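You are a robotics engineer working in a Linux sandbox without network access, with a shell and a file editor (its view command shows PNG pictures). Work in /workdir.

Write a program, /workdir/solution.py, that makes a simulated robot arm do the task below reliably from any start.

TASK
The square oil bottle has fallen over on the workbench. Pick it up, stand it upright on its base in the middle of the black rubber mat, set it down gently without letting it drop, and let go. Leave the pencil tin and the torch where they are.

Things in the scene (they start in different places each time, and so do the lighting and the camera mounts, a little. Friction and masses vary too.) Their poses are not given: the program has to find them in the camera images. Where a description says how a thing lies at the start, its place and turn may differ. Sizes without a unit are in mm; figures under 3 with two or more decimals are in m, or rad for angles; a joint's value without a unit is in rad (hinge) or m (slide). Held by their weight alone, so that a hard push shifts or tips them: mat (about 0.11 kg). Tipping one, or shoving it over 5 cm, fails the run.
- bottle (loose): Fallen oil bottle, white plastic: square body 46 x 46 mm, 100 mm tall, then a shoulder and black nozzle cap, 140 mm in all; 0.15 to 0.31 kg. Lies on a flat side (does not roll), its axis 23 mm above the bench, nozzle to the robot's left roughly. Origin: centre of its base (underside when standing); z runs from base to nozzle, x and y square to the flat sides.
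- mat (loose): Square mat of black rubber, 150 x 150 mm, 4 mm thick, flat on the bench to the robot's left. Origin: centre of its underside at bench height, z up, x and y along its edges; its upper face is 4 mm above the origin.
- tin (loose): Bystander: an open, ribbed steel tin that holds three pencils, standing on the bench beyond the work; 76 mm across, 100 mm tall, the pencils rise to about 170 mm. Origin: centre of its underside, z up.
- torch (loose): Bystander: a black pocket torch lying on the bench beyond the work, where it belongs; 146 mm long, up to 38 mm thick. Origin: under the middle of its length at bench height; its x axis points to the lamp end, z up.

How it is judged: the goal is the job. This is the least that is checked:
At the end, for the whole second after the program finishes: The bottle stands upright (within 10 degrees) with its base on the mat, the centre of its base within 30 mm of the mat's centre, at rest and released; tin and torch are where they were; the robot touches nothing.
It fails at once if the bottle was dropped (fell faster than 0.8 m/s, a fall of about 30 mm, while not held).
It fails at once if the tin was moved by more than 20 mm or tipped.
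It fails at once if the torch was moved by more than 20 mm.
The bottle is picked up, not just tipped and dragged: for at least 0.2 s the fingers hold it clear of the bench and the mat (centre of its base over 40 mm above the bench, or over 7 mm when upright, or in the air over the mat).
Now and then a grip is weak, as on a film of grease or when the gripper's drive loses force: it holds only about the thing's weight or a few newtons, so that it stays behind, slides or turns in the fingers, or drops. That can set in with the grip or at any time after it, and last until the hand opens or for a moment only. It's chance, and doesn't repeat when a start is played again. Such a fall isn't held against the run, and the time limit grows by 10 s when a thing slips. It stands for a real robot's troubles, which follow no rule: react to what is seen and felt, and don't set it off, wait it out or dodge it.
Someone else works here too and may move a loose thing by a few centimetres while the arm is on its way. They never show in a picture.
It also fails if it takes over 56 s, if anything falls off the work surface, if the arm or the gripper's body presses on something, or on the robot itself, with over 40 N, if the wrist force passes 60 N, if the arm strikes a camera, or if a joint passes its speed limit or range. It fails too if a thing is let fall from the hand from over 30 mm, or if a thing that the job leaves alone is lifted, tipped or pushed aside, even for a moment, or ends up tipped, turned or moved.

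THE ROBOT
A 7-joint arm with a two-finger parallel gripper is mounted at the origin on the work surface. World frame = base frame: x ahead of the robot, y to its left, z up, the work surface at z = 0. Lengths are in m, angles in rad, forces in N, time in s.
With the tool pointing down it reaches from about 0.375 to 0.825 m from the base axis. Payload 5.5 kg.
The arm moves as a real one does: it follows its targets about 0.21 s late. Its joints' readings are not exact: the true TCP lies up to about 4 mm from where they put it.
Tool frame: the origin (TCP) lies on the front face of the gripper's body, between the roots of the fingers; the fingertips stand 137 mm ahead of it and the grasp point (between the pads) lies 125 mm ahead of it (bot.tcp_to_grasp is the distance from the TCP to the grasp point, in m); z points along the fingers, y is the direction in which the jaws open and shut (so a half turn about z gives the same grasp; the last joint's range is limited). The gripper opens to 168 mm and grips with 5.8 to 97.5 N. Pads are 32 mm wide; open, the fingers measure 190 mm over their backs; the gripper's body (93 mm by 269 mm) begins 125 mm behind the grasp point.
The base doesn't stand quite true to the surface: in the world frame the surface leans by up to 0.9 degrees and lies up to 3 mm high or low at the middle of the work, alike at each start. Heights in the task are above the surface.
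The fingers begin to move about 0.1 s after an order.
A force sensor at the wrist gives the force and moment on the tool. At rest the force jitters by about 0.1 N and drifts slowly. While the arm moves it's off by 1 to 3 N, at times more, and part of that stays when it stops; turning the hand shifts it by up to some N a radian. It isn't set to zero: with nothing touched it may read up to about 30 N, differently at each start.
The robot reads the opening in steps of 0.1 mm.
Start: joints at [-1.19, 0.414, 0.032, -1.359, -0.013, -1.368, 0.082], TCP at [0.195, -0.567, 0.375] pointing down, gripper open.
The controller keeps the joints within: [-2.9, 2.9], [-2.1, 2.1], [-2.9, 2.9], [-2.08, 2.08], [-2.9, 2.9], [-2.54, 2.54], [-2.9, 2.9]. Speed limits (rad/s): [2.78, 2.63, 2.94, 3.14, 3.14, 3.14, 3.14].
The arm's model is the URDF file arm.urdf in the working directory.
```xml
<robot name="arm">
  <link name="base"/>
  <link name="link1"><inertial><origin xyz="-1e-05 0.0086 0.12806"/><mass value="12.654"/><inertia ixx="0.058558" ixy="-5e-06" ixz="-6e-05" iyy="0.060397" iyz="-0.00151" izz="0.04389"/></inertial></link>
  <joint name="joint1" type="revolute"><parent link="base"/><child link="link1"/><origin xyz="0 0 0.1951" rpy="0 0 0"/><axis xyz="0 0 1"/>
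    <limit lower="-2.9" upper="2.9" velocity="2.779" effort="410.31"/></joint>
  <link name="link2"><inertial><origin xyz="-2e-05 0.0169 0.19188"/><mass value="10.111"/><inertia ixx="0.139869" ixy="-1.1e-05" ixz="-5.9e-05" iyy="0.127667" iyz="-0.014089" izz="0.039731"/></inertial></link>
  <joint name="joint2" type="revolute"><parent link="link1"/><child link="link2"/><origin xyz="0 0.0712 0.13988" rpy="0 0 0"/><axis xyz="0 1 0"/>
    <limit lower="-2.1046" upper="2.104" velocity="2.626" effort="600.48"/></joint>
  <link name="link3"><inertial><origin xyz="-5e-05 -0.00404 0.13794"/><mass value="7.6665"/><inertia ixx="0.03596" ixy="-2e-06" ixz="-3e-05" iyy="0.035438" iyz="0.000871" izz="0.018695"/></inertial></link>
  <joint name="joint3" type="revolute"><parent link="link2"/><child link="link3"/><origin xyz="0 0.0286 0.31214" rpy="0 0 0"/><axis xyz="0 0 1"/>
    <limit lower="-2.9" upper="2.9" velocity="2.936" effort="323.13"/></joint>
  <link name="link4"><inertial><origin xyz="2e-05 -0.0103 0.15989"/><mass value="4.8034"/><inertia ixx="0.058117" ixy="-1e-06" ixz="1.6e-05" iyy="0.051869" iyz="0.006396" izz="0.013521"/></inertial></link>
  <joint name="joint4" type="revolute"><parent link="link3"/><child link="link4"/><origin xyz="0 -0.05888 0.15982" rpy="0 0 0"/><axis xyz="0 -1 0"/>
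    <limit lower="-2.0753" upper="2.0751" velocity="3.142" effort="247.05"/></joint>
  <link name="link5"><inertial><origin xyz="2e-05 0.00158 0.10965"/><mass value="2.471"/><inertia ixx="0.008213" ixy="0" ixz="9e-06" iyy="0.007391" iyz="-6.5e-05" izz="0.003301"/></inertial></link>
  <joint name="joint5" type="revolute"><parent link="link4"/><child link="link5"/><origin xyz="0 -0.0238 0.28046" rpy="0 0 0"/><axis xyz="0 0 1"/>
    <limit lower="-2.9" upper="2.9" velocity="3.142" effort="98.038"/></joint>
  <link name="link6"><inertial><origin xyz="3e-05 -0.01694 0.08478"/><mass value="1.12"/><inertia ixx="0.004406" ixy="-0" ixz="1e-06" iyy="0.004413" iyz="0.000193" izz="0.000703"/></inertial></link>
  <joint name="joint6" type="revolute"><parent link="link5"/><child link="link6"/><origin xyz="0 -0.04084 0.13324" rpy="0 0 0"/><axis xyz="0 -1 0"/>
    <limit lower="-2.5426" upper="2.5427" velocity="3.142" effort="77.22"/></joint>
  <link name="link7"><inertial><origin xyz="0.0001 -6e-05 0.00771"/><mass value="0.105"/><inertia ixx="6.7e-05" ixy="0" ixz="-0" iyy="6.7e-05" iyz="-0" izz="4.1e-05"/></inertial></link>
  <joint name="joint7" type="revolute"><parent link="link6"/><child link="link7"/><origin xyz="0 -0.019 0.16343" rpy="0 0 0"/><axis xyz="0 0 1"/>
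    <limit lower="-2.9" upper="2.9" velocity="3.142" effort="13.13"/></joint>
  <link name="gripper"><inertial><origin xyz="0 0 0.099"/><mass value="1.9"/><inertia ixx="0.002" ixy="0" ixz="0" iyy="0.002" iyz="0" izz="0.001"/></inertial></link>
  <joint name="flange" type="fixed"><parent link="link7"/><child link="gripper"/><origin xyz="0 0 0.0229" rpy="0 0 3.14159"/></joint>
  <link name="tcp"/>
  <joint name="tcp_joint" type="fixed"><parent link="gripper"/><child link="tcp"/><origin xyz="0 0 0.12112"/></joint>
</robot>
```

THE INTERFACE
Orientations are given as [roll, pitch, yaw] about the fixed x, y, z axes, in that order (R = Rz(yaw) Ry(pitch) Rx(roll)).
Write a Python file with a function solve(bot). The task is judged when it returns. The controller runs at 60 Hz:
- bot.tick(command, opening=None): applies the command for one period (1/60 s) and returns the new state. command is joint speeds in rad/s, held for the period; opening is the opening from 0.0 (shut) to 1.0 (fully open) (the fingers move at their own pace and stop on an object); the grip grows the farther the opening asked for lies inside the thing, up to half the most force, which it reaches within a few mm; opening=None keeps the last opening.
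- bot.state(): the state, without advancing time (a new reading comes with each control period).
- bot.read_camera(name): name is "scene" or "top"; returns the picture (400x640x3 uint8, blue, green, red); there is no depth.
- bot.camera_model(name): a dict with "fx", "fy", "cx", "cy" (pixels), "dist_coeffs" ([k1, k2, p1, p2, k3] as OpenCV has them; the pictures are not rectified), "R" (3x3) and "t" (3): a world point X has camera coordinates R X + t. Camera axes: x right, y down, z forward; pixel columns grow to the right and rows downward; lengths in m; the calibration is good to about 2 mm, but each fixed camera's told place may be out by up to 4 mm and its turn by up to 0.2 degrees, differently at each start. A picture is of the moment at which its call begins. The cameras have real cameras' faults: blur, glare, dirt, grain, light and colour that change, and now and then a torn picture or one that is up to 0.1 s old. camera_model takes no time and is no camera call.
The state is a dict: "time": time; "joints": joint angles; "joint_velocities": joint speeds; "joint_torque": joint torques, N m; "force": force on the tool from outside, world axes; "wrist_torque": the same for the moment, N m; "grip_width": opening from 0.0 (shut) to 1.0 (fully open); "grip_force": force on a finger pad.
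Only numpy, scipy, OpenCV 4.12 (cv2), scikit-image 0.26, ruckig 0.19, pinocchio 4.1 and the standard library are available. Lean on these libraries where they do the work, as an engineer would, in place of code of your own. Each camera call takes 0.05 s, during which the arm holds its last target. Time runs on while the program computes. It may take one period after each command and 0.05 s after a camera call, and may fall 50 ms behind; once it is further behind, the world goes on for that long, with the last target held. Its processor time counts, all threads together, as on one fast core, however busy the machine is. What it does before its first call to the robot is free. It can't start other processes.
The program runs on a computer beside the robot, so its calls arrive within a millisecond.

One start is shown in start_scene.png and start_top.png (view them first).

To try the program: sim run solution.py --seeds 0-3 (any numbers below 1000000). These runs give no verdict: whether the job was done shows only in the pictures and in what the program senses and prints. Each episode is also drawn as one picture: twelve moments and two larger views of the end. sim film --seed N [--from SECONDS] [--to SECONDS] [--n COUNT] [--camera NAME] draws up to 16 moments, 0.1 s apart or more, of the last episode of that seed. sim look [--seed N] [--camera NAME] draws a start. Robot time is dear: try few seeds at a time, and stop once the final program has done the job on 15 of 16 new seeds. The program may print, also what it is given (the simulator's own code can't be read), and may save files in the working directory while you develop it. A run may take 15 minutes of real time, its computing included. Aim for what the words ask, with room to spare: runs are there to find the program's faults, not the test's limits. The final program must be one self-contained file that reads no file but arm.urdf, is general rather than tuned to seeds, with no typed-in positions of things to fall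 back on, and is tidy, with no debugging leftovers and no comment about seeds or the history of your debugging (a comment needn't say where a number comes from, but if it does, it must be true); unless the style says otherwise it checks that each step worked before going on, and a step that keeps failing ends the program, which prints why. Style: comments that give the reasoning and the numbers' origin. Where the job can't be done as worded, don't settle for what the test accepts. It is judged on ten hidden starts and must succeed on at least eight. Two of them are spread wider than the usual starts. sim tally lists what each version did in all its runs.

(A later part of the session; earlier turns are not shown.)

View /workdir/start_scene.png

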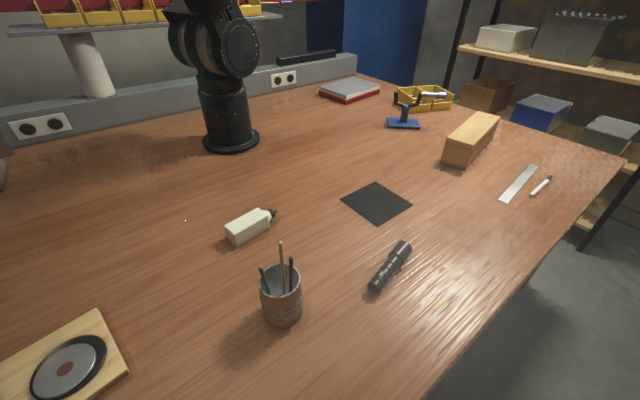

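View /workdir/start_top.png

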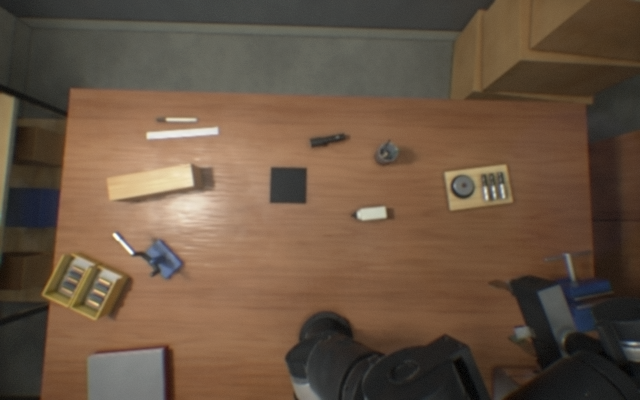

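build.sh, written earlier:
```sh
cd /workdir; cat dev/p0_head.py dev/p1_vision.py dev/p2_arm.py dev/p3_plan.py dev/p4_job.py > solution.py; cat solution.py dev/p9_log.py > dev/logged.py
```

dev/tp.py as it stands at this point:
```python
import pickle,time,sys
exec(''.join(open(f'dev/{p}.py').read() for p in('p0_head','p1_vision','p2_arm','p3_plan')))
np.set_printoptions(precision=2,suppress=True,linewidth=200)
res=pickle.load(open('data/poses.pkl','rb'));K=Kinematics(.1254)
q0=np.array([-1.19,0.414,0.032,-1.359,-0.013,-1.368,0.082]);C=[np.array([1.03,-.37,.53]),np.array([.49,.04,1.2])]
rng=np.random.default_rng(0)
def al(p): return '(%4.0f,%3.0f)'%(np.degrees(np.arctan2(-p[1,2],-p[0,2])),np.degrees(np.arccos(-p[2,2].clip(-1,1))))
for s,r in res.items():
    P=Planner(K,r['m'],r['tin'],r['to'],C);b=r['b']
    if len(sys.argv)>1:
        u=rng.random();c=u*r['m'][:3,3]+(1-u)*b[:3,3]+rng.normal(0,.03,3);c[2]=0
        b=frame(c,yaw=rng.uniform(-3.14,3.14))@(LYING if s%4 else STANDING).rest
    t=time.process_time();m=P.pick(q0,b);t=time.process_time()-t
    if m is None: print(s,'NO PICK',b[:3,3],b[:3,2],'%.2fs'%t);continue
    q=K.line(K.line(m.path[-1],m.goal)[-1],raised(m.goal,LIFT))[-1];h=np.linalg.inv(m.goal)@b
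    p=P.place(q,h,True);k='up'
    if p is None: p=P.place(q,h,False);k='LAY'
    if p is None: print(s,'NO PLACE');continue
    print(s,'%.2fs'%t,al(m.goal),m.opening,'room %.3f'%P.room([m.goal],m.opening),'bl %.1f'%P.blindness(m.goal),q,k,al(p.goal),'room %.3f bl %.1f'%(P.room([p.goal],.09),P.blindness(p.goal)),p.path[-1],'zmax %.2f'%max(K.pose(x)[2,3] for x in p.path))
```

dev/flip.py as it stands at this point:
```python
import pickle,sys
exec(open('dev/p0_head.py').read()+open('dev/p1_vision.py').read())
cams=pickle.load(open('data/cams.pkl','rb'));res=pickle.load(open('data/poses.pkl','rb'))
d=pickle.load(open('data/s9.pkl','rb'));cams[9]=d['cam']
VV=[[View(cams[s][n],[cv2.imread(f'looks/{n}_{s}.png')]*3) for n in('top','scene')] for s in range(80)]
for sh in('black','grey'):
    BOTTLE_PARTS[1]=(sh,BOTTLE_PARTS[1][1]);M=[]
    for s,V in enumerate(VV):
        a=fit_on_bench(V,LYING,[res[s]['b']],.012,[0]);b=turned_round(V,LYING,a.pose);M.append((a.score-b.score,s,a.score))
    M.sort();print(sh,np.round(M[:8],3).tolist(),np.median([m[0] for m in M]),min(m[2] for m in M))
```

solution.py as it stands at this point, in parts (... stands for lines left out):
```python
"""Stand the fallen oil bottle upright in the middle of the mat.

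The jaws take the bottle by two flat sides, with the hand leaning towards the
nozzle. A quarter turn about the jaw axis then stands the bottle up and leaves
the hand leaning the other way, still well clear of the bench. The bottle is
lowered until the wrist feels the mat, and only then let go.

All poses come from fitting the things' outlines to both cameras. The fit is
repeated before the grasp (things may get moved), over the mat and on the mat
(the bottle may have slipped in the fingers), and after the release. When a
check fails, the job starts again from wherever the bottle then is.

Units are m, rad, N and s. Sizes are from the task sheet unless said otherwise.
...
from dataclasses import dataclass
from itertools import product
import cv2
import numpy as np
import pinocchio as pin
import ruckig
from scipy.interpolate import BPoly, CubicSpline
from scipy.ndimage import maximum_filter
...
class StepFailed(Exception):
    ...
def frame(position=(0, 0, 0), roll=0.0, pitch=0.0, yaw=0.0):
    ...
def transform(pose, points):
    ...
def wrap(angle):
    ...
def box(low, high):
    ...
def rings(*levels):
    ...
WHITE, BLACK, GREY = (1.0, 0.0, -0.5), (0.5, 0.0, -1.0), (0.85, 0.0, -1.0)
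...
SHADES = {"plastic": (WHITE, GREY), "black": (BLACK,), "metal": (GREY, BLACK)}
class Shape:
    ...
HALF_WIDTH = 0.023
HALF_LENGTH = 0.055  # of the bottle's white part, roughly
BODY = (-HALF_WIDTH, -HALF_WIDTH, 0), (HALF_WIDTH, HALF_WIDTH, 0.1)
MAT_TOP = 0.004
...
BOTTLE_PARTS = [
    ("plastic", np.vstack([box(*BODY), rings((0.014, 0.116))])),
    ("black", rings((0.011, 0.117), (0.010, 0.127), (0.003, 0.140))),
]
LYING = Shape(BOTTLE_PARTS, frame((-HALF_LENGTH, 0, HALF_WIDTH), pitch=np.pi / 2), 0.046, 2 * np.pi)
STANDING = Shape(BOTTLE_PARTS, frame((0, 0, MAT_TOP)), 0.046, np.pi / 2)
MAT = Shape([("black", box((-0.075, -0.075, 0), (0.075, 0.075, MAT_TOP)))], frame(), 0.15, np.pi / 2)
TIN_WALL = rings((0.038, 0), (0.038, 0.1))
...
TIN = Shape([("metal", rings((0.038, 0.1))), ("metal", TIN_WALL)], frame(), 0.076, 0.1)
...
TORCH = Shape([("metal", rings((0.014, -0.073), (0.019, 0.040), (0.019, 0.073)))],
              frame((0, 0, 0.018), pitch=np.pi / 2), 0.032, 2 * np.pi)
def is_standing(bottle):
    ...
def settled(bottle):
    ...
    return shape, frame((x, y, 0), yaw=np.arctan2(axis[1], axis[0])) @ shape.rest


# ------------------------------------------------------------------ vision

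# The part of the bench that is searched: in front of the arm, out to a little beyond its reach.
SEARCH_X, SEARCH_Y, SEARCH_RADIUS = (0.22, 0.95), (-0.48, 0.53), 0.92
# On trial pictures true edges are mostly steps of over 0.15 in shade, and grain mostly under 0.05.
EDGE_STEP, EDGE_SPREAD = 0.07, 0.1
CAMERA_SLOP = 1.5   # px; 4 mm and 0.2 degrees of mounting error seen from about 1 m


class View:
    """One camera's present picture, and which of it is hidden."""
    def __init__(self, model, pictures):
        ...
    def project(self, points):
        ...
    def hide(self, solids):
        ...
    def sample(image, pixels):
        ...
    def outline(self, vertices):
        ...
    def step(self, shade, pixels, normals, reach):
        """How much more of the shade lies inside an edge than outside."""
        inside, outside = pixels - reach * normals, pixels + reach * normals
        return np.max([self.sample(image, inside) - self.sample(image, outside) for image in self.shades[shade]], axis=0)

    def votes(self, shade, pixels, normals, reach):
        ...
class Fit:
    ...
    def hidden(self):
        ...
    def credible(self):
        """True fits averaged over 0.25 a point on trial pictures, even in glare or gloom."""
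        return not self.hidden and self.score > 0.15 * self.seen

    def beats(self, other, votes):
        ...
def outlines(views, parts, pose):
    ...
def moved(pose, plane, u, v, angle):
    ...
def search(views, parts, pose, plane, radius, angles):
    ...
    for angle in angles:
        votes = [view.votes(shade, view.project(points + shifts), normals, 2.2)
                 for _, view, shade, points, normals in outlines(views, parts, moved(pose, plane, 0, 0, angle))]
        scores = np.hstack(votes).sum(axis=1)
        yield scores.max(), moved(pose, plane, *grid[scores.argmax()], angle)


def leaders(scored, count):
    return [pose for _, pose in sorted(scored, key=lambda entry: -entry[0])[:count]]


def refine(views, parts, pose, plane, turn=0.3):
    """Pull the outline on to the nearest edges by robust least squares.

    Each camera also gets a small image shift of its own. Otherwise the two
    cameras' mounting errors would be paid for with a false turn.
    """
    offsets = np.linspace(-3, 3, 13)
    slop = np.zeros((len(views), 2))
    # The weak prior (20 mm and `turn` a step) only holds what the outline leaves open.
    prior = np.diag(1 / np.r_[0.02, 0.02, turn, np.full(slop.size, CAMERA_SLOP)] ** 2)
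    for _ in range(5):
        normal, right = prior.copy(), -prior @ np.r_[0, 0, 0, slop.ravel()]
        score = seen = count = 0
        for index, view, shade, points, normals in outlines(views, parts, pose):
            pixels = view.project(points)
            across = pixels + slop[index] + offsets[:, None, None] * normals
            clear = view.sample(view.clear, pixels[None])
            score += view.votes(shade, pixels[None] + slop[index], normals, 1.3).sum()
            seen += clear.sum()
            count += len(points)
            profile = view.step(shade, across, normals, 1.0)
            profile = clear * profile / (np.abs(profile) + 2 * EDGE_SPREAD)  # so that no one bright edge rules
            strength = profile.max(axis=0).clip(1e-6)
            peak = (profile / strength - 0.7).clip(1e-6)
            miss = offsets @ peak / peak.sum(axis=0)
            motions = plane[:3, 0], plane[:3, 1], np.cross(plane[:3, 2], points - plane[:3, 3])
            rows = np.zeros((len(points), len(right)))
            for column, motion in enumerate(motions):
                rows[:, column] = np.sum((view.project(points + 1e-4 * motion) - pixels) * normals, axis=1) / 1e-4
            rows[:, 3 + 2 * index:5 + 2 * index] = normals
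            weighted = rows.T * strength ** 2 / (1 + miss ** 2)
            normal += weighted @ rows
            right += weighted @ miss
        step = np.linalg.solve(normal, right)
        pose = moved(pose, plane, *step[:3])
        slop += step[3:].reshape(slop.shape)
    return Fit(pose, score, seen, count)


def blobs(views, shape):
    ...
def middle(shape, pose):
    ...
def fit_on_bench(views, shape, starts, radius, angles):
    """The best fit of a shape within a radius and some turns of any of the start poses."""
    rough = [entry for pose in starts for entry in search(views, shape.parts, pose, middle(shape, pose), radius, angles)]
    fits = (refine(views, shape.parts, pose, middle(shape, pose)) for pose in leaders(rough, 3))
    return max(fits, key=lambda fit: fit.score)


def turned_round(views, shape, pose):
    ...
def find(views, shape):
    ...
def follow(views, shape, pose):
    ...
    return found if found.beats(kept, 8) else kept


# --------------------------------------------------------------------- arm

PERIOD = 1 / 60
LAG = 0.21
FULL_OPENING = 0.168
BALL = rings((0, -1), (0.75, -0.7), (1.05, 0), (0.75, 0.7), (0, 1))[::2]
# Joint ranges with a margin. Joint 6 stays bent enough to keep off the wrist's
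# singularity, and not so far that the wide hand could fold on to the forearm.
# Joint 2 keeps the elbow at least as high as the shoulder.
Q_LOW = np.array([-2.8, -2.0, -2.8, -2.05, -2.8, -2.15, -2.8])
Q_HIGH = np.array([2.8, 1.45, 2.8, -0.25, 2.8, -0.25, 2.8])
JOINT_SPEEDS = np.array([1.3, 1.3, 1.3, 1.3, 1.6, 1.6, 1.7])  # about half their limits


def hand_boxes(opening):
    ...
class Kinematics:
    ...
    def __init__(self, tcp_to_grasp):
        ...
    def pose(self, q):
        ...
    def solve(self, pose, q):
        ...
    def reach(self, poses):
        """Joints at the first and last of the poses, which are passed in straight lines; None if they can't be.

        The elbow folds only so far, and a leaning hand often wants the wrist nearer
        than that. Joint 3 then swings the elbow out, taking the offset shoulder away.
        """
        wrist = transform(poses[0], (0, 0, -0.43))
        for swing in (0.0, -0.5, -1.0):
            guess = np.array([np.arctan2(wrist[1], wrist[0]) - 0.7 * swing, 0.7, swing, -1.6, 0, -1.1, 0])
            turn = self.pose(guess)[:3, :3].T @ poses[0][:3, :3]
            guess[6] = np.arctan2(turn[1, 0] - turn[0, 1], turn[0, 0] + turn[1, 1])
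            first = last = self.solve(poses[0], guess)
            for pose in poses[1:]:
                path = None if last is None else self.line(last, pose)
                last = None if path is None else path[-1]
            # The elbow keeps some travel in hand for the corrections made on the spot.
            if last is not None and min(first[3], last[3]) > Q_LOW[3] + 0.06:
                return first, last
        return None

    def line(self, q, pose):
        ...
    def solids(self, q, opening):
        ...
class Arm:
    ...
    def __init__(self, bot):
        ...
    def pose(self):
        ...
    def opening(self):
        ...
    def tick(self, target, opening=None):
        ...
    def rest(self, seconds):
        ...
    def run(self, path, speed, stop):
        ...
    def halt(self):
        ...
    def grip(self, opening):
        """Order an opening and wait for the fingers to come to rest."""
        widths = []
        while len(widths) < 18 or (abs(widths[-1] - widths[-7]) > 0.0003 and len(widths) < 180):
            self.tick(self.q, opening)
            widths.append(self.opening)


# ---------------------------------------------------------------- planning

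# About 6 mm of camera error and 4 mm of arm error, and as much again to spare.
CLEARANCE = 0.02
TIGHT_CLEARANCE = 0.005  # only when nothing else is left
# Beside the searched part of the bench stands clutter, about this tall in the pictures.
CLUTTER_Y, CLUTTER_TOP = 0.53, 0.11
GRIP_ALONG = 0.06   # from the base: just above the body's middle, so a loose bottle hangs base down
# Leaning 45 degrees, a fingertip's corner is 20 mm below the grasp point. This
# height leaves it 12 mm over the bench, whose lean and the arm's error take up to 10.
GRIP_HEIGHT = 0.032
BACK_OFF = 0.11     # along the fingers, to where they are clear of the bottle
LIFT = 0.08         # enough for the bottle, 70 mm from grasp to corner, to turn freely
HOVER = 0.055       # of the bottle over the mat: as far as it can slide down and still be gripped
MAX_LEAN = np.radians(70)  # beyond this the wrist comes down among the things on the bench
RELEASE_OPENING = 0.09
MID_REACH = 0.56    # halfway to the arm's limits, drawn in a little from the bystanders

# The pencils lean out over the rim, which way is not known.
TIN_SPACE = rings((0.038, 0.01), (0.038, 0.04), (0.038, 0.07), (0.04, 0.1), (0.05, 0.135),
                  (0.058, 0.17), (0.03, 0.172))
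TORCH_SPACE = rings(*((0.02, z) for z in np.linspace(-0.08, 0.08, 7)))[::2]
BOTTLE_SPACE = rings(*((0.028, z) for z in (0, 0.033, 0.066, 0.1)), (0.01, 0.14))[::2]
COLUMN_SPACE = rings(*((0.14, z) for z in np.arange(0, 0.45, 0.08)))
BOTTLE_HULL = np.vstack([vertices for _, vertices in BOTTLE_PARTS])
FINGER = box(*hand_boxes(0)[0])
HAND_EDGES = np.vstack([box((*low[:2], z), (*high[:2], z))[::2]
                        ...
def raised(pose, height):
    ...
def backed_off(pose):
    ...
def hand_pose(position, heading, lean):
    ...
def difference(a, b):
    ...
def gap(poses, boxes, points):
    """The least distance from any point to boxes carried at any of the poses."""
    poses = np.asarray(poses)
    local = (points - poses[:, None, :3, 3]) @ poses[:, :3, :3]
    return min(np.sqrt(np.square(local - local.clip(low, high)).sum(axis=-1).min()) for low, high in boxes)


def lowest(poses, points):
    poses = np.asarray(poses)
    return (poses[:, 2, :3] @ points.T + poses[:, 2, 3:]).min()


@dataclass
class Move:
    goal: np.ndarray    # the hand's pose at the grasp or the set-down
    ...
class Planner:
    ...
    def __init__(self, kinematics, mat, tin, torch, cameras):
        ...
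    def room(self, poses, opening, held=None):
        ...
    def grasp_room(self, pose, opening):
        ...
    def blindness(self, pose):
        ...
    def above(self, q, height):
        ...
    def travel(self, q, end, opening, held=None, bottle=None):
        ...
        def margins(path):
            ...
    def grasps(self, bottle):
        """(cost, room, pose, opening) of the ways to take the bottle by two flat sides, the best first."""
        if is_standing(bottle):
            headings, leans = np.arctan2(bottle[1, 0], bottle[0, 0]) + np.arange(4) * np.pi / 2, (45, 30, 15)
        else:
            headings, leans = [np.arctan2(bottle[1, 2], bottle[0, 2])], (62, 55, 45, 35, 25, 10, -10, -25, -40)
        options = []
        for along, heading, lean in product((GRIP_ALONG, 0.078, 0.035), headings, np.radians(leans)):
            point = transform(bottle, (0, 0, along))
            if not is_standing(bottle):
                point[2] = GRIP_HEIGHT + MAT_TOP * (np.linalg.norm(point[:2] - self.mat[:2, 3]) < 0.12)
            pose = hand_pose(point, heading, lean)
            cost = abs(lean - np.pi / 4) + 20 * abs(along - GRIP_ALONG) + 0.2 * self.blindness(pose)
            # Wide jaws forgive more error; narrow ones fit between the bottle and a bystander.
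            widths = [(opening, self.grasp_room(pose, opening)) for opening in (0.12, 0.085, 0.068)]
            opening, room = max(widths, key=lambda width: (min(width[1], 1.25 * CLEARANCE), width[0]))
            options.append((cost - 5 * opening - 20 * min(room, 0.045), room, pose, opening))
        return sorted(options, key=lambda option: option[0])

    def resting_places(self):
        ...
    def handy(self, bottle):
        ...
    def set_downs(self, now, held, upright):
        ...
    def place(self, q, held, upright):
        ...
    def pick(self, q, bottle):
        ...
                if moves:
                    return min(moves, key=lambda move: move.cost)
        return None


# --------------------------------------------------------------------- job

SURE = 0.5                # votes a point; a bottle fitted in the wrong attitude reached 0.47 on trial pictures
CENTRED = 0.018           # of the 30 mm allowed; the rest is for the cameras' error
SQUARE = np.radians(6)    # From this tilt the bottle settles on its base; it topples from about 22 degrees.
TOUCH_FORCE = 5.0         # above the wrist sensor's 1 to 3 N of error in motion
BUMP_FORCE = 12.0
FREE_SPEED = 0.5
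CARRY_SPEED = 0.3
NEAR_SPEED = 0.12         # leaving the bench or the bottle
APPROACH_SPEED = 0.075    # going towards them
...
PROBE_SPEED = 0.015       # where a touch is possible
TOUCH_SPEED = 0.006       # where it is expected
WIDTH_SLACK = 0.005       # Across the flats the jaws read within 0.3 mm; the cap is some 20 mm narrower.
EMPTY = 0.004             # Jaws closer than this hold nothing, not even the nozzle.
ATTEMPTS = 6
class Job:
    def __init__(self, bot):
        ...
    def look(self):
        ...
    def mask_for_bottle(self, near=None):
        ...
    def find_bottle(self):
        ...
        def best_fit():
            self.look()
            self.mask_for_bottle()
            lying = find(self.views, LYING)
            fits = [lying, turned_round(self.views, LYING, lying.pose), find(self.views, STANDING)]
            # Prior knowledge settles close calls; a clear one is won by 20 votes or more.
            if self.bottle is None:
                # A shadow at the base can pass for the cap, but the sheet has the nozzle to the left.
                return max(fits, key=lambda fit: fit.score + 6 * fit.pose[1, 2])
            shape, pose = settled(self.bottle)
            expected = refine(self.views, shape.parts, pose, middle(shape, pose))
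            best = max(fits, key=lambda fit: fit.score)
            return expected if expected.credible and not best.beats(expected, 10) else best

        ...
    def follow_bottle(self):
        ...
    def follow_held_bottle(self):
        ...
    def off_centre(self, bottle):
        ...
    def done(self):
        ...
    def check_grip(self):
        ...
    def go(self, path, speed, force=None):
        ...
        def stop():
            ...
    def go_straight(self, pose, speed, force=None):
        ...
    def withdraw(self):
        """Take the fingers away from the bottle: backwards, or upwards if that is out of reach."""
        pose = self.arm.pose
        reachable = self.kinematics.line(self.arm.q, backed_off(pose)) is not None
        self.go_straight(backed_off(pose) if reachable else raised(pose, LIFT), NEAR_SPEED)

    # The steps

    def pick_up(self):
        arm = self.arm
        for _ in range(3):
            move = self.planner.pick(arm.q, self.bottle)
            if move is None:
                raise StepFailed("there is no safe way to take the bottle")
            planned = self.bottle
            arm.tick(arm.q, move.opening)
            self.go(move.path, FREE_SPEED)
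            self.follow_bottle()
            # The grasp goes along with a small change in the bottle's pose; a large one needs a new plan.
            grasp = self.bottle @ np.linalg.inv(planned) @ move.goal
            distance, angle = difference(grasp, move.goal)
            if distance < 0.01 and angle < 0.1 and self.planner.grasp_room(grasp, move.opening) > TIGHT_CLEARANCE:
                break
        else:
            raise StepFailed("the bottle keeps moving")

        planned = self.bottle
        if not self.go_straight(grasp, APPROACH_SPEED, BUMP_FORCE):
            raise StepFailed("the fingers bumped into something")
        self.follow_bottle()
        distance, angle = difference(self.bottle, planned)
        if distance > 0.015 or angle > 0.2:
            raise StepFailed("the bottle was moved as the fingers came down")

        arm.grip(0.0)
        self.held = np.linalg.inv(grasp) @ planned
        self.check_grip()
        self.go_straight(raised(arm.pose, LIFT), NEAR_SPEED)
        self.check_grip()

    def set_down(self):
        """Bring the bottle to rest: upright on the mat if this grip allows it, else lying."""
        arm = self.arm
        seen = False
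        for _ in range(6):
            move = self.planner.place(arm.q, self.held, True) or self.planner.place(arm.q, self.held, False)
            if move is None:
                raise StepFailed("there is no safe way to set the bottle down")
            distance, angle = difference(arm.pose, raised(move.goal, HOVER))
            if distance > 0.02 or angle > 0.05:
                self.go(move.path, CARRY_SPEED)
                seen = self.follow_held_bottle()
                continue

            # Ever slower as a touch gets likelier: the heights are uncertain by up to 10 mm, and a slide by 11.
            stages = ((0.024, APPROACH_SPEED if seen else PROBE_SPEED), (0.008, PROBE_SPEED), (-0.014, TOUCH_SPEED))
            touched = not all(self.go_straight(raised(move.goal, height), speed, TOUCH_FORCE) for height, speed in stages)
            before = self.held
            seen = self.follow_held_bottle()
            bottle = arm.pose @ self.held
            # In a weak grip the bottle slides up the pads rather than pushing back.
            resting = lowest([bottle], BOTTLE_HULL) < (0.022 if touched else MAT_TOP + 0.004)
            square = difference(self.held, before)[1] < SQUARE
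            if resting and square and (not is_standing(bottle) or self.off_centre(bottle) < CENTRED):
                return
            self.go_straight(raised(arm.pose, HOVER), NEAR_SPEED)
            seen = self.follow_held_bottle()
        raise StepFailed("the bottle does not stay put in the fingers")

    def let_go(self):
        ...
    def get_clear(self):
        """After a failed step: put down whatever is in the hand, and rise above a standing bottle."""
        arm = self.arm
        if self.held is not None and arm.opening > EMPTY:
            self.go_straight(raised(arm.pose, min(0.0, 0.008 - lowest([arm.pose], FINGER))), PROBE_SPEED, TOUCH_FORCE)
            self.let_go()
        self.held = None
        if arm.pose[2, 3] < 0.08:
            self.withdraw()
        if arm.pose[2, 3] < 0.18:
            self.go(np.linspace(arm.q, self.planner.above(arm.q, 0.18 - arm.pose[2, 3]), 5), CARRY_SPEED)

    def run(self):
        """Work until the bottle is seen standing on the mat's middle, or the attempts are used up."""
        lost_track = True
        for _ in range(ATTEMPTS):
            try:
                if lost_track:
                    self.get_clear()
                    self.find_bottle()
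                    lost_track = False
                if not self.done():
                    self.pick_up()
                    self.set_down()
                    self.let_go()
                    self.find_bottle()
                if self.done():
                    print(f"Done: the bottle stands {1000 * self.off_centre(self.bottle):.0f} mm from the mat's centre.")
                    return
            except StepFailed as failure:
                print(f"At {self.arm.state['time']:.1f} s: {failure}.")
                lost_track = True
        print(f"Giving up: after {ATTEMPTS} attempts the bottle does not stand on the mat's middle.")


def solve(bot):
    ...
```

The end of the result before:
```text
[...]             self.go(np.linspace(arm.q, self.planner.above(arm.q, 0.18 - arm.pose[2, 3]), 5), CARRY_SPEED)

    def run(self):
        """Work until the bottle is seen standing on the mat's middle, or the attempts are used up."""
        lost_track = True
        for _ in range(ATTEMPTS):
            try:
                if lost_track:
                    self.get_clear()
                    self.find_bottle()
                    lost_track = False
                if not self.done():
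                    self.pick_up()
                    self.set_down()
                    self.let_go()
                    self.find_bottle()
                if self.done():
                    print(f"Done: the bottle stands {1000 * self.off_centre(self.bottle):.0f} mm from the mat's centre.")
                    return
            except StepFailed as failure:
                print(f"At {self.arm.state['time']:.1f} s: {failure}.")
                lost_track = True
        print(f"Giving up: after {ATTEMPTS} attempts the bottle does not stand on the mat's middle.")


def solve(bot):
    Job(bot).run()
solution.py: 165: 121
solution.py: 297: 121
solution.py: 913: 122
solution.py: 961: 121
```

```bash
cd /workdir; cat > dev/wide.py <<'E'
exec(open('dev/tp.py').read().split('for s,r in res')[0])
n=no=lay=0;T=[]
while n<400:
    r=res[int(rng.integers(80))]
    c=np.array([rng.uniform(.36,.7),rng.uniform(-.36,.08),0]);m=frame((rng.uniform(.36,.72),rng.uniform(.02,.42),0))
    b=frame(c,yaw=np.radians(rng.uniform(20,160)))@LYING.rest
    bp=transform(b,BOTTLE_SPACE)[:,:2];D=lambda a,p:np.linalg.norm(a[:,None]-p[None],axis=2).min()
    tp,to=transform(r['tin'],TIN_WALL)[:,:2],transform(r['to'],TORCH_SPACE)[:,:2];mp=m[None,:2,3]
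    if D(bp,tp)<.04 or D(bp,to)<.03 or D(mp,bp)<.1 or D(mp,tp)<.1 or D(mp,to)<.1: continue
    n+=1;P=Planner(K,m,r['tin'],r['to'],C);t=time.process_time();mv=P.pick(q0,b);T.append(time.process_time()-t)
    if mv is None: no+=1;print('NO',c,b[:2,2],'mat',m[:2,3],'tin',r['tin'][:2,3],'to',r['to'][:2,3],'%.1f'%T[-1],round(max(g[1] for g in P.grasps(b)),3));continue
    q=K.line(K.line(mv.path[-1],mv.goal)[-1],raised(mv.goal,LIFT))[-1];h=np.linalg.inv(mv.goal)@b
    if P.place(q,h,True) is None:
        lay+=1;p=P.place(q,h,False);b2=settled(p.goal@h)[1];m2=P.pick(p.path[-1],b2)
        if m2 is None or P.place(K.line(K.line(m2.path[-1],m2.goal)[-1],raised(m2.goal,LIFT))[-1],np.linalg.inv(m2.goal)@b2,True) is None: print('second pick fails; mat',m[:2,3],'tin',r['tin'][:2,3])
print(n,no,lay,np.sort(T)[-5:])
cams=pickle.load(open('data/cams.pkl','rb'));E=[];G=[]
for s in range(80):
    V=[View(cams[s][k],[cv2.imread(f'looks/{k}_{s}.png')]*3) for k in('top','scene')]
    for _,v,sh,Pt,N in outlines(V,BOTTLE_PARTS,res[s]['b']):
        px=v.project(Pt);E+=list(v.step(sh,px+np.linspace(-2,2,5)[:,None,None]*N,N,1.3).max(0));G+=list(v.step(sh,px[None]+15*N,N,1.3)[0])
print(np.mean(np.array(E)>.15),np.mean(np.array(G)<.05))
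E
OMP_NUM_THREADS=1 python dev/wide.py
```

```text
NO [ 0.64 -0.36  0.  ] [-0.36  0.93] mat [0.49 0.05] tin [ 0.73 -0.25] to [0.77 0.05] 0.0 0.023
NO [ 0.62 -0.33  0.  ] [-0.17  0.99] mat [0.5  0.15] tin [ 0.72 -0.26] to [ 0.82 -0.01] 0.4 0.023
NO [ 0.6  -0.33  0.  ] [-0.31  0.95] mat [0.7  0.18] tin [ 0.72 -0.25] to [0.81 0.03] 0.0 0.026
400 3 86 [0.19 0.21 0.22 0.27 0.38]
0.9075332348596751 0.9716395864106352
```

```bash
cd /workdir; python - <<'E'
def sub(f,*pairs):
    s=open(f).read()
    for a,b in pairs:
        assert a in s,a
        s=s.replace(a,b)
    open(f,'w').write(s)
sub('dev/p0_head.py',('''The jaws take the bottle by two flat sides, with the hand leaning towards the
nozzle. A quarter turn about the jaw axis then stands the bottle up and leaves
the hand leaning the other way, still well clear of the bench. The bottle is
lowered until the wrist feels the mat, and only then let go.
''','''The jaws take the bottle by two flat sides, with the hand leaning about 45 degrees
towards the nozzle. In that grip the bottle stands upright with the hand again
leaning about 45 degrees, so the hand's body stays well above the bench at both ends.
Where a bystander or the arm's reach forbids that grip, the bottle is first laid
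down somewhere handier. It is lowered until the wrist feels the mat, then let go.
'''))
sub('dev/p1_vision.py',
('''        return np.max([self.sample(image, inside) - self.sample(image, outside) for image in self.shades[shade]], axis=0)
''','''        steps = [self.sample(image, inside) - self.sample(image, outside) for image in self.shades[shade]]
        return np.max(steps, axis=0)
'''),
('''    rough = [entry for pose in starts for entry in search(views, shape.parts, pose, middle(shape, pose), radius, angles)]
''','''    rough = [entry for pose in starts
             for entry in search(views, shape.parts, pose, middle(shape, pose), radius, angles)]
'''),
("# On trial pictures true edges are mostly steps of over 0.15 in shade, and grain mostly under 0.05.","# On trial pictures 91 % of the bottle's outline was a step in shade of over 0.15, and\n# 97 % of the bench around it one of under 0.05."),
('"""True fits averaged over 0.25 a point on trial pictures, even in glare or gloom."""','"""On trial pictures true fits in fair view got over 0.25 votes a point, even in glare or gloom."""'),
("def leaders(scored, count):\n",'def leaders(scored, count):\n    """The best few poses of some (score, pose) pairs."""\n'),
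('''    cameras' mounting errors would be paid for with a false turn.
''','''    cameras' mounting errors would be paid for with a false turn. The unknowns
    are two shifts and a turn in the plane, then two image shifts per camera.
'''))
sub('dev/p2_arm.py',("FULL_OPENING = 0.168\nBALL = rings((0, -1), (0.75, -0.7), (1.05, 0), (0.75, 0.7), (0, 1))[::2]\n","FULL_OPENING = 0.168\nWRIST_TO_GRASP = 0.43  # from joint 6, by the arm's model\nBALL = rings((0, -1), (0.75, -0.7), (1.05, 0), (0.75, 0.7), (0, 1))[::2]  # a rough unit sphere\n"),
("(0, 0, -0.43))","(0, 0, -WRIST_TO_GRASP))"),
("        widths = []\n","        widths = []  # At least 0.3 s, as the fingers start late; then until they move under 0.3 mm in 0.1 s.\n"))
sub('dev/p3_plan.py',("# from the base: just above the body's middle, so a loose bottle hangs base down","# from the base: near the middle of the whole bottle, so its weight hardly twists the grip"),
("about this tall in the pictures.","its height judged from pictures."),
("# The pencils lean out","# Points that stand for the obstacles. The pencils lean out"),
("def lowest(poses, points):\n",'def lowest(poses, points):\n    """The least height of points carried at any of the poses."""\n'),
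("            cost = abs(lean - np.pi / 4)","            # Costs are in radians of lean away from the ideal: 10 mm of room or of grip offset is worth 0.2.\n            cost = abs(lean - np.pi / 4)"))
sub('dev/p4_job.py',("reached 0.47","reached 0.48"),("a clear one is won by 20 votes or more","most are won by 20 votes or more"),
('''            touched = not all(self.go_straight(raised(move.goal, height), speed, TOUCH_FORCE) for height, speed in stages)
''','''            touched = not all(self.go_straight(raised(move.goal, height), speed, TOUCH_FORCE)
                              for height, speed in stages)
'''),
('''            # In a weak grip the bottle slides up the pads rather than pushing back.
            resting = lowest([bottle], BOTTLE_HULL) < (0.022 if touched else MAT_TOP + 0.004)''','''            # A touch high up is not the mat. Without a touch, a weak grip may have let
            # the bottle slide up the pads, and then the pictures must show it down.
            resting = lowest([bottle], BOTTLE_HULL) < (0.022 if touched else 0.012)'''),
('''                    print(f"Done: the bottle stands {1000 * self.off_centre(self.bottle):.0f} mm from the mat's centre.")
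''','''                    miss = 1000 * self.off_centre(self.bottle)
                    print(f"Done: the bottle stands {miss:.0f} mm from the mat's centre.")
'''),
("    def pick_up(self):\n",'    def pick_up(self):\n        """Go to the bottle, make sure it is still there, grip it and lift it."""\n'),
("        if distance > 0.015 or angle > 0.2:\n","        if distance > 0.015 or angle > 0.2:  # well over the fit's scatter of 4 mm and 2 degrees between the fingers\n"),
("        if arm.pose[2, 3] < 0.08:\n","        if arm.pose[2, 3] < 0.08:  # The fingers may still be on either side of the bottle.\n"),
("        if arm.pose[2, 3] < 0.18:\n","        if arm.pose[2, 3] < 0.18:  # That puts the fingertips 20 mm over a standing bottle.\n"))
E
sh dev/build.sh; awk 'length>120{print FNR": "length}' solution.py; python -m pyflakes solution.py 2>&1 | head
cat >> dev/inj.py <<'E'
if MODE=='stand':
    _lg=Job.let_go
    def lk2(self):
        _lk(self)
        if self.held is not None and ST['n']==0:
            self.things['mat']=frame((-.04,-.03,0))@self.things['mat'];self.planner.mat=self.things['mat']
    def lg(self): ST['n']=2;_lg(self)
    Job.look=lk2;Job.let_go=lg
E
for p in "stand 104" "turn 106"; do set -- $p; (cat dev/logged.py; echo "MODE='$1'"; sed 's/-.45)/.3)/' dev/inj.py) > dev/inj_$1.py; echo == $1; sim run dev/inj_$1.py --seeds $2 | cut -c1-300 | sed -E 's/(mat \[[^]]*\]).* ([-0-9]+\/[0-9]+\/[0-9]+ [-0-9]+\/[0-9]+\/[0-9]+)/\1 \2/'; done
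```

```text
== stand
seed 104: ran (38.28 s, 2.27 s of it while the program computed)
  peaks (forces smoothed over 0.04 s; joint_speed as a share of its limit): {'wrist_N': 13.03, 'joint_speed': 0.54}
  printed:
    0.8 find_bottle [ 0.543 -0.209  0.023] [0.283 0.959 0.   ] mat [0.426 0.343] 84/93/93 81/89/89
    3.8 follow_bottle [ 0.543 -0.209  0.023] [0.283 0.959 0.   ] mat [0.426 0.343] 81/89/89 81/89/89
    6.3 follow_bottle [ 0.544 -0.209  0.023] [0.292 0.956 0.   ] mat [0.426 0.343] 47/50/89 46/50/89
    6.9 grip 0.0459 48.6
    11.5 held [0.036 0.    0.049] ang -45.0 seen -45.0 base [0.426 0.343 0.059] mat [0.385 0.319] 48/52/74 47/51/73 grip 48.6
    13.0 held [0.036 0.    0.049] ang -45.0 seen -45.0 base [0.385 0.319 0.059] mat [0.381 0.318] 46/50/73 46/50/73 grip 48.6
    18.6 touch at speed 0.006 z 0.0003
    19.0 held [0.036 0.    0.049] ang -45.0 seen -45.0 base [0.381 0.319 0.   ] mat [0.381 0.317] 40/49/69 41/48/68 grip 48.6
    19.6 grip 0.0899 0.0
    21.8 find_bottle [0.378 0.322 0.004] [0. 0. 1.] mat [0.423 0.343] 63/68/68 62/68/68
    23.0 follow_bottle [0.378 0.322 0.004] [0. 0. 1.] mat [0.423 0.345] 63/68/68 62/68/68
    25.5 follow_bottle [0.378 0.322 0.004] [0. 0. 1.] mat [0.423 0.347] 57/64/68 56/64/68
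    26.1 grip 0.0462 48.1
    28.9 held [ 0.042 -0.     0.042] ang -45.0 seen -45.0 base [0.423 0.347 0.059] mat [0.423 0.349] 47/52/73 47/52/73 grip 48.1
    33.8 touch at speed 0.006 z 0.0040
    34.3 held [ 0.042 -0.     0.042] ang -45.0 seen -45.0 base [0.423 0.35  0.004] mat [0.424 0.349] 43/49/70 42/47/68 grip 48.1
    34.8 grip 0.0899 0.0
    37.0 find_bottle [0.421 0.35  0.004] [0. 0. 1.] mat [0.426 0.347] 63/69/69 63/69/69
    Done: the bottle stands 6 mm from the mat's centre.
    weak ticks 0 []
    data/r_1799227524247.pkl
seed 104 drawn, picture: /workdir/pics/film_29_104.png
1 run
== turn
seed 106: ran (23.92 s, 1.57 s of it while the program computed)
  peaks (forces smoothed over 0.04 s; joint_speed as a share of its limit): {'wrist_N': 18.5, 'joint_speed': 0.54}
  printed:
    0.8 find_bottle [ 0.404 -0.299  0.023] [0.259 0.966 0.   ] mat [0.492 0.061] 76/101/101 86/89/89
    3.8 follow_bottle [ 0.404 -0.299  0.023] [0.263 0.965 0.   ] mat [0.487 0.064] 86/89/89 86/89/89
    6.4 follow_bottle [ 0.404 -0.299  0.023] [0.28 0.96 0.  ] mat [0.488 0.063] 45/46/89 45/46/89
    7.0 grip 0.0459 48.6
    11.6 held [ 0.04  -0.     0.032] ang -52.1 seen -52.1 base [0.488 0.089 0.082] mat [0.492 0.061] -13/56/74 28/55/78 grip 48.6
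    13.1 held [ 0.038 -0.     0.044] ang -45.9 seen -45.9 base [0.492 0.05  0.054] mat [0.492 0.061] 47/56/76 47/56/76 grip 48.6
    14.4 held [ 0.038 -0.     0.044] ang -45.9 seen -45.9 base [0.492 0.061 0.059] mat [0.492 0.061] 48/56/75 46/56/75 grip 48.6
    19.4 touch at speed 0.006 z 0.0037
    19.9 held [ 0.038 -0.     0.044] ang -45.9 seen -45.9 base [0.492 0.061 0.004] mat [0.492 0.061] 46/53/71 47/54/71 grip 48.6
    20.4 grip 0.0899 0.0
    22.6 find_bottle [0.489 0.061 0.004] [0. 0. 1.] mat [0.491 0.06 ] 61/70/70 60/70/70
    Done: the bottle stands 2 mm from the mat's centre.
    weak ticks 0 []
    data/r_1799227547926.pkl
seed 106 drawn, picture: /workdir/pics/film_30_106.png
1 run
```

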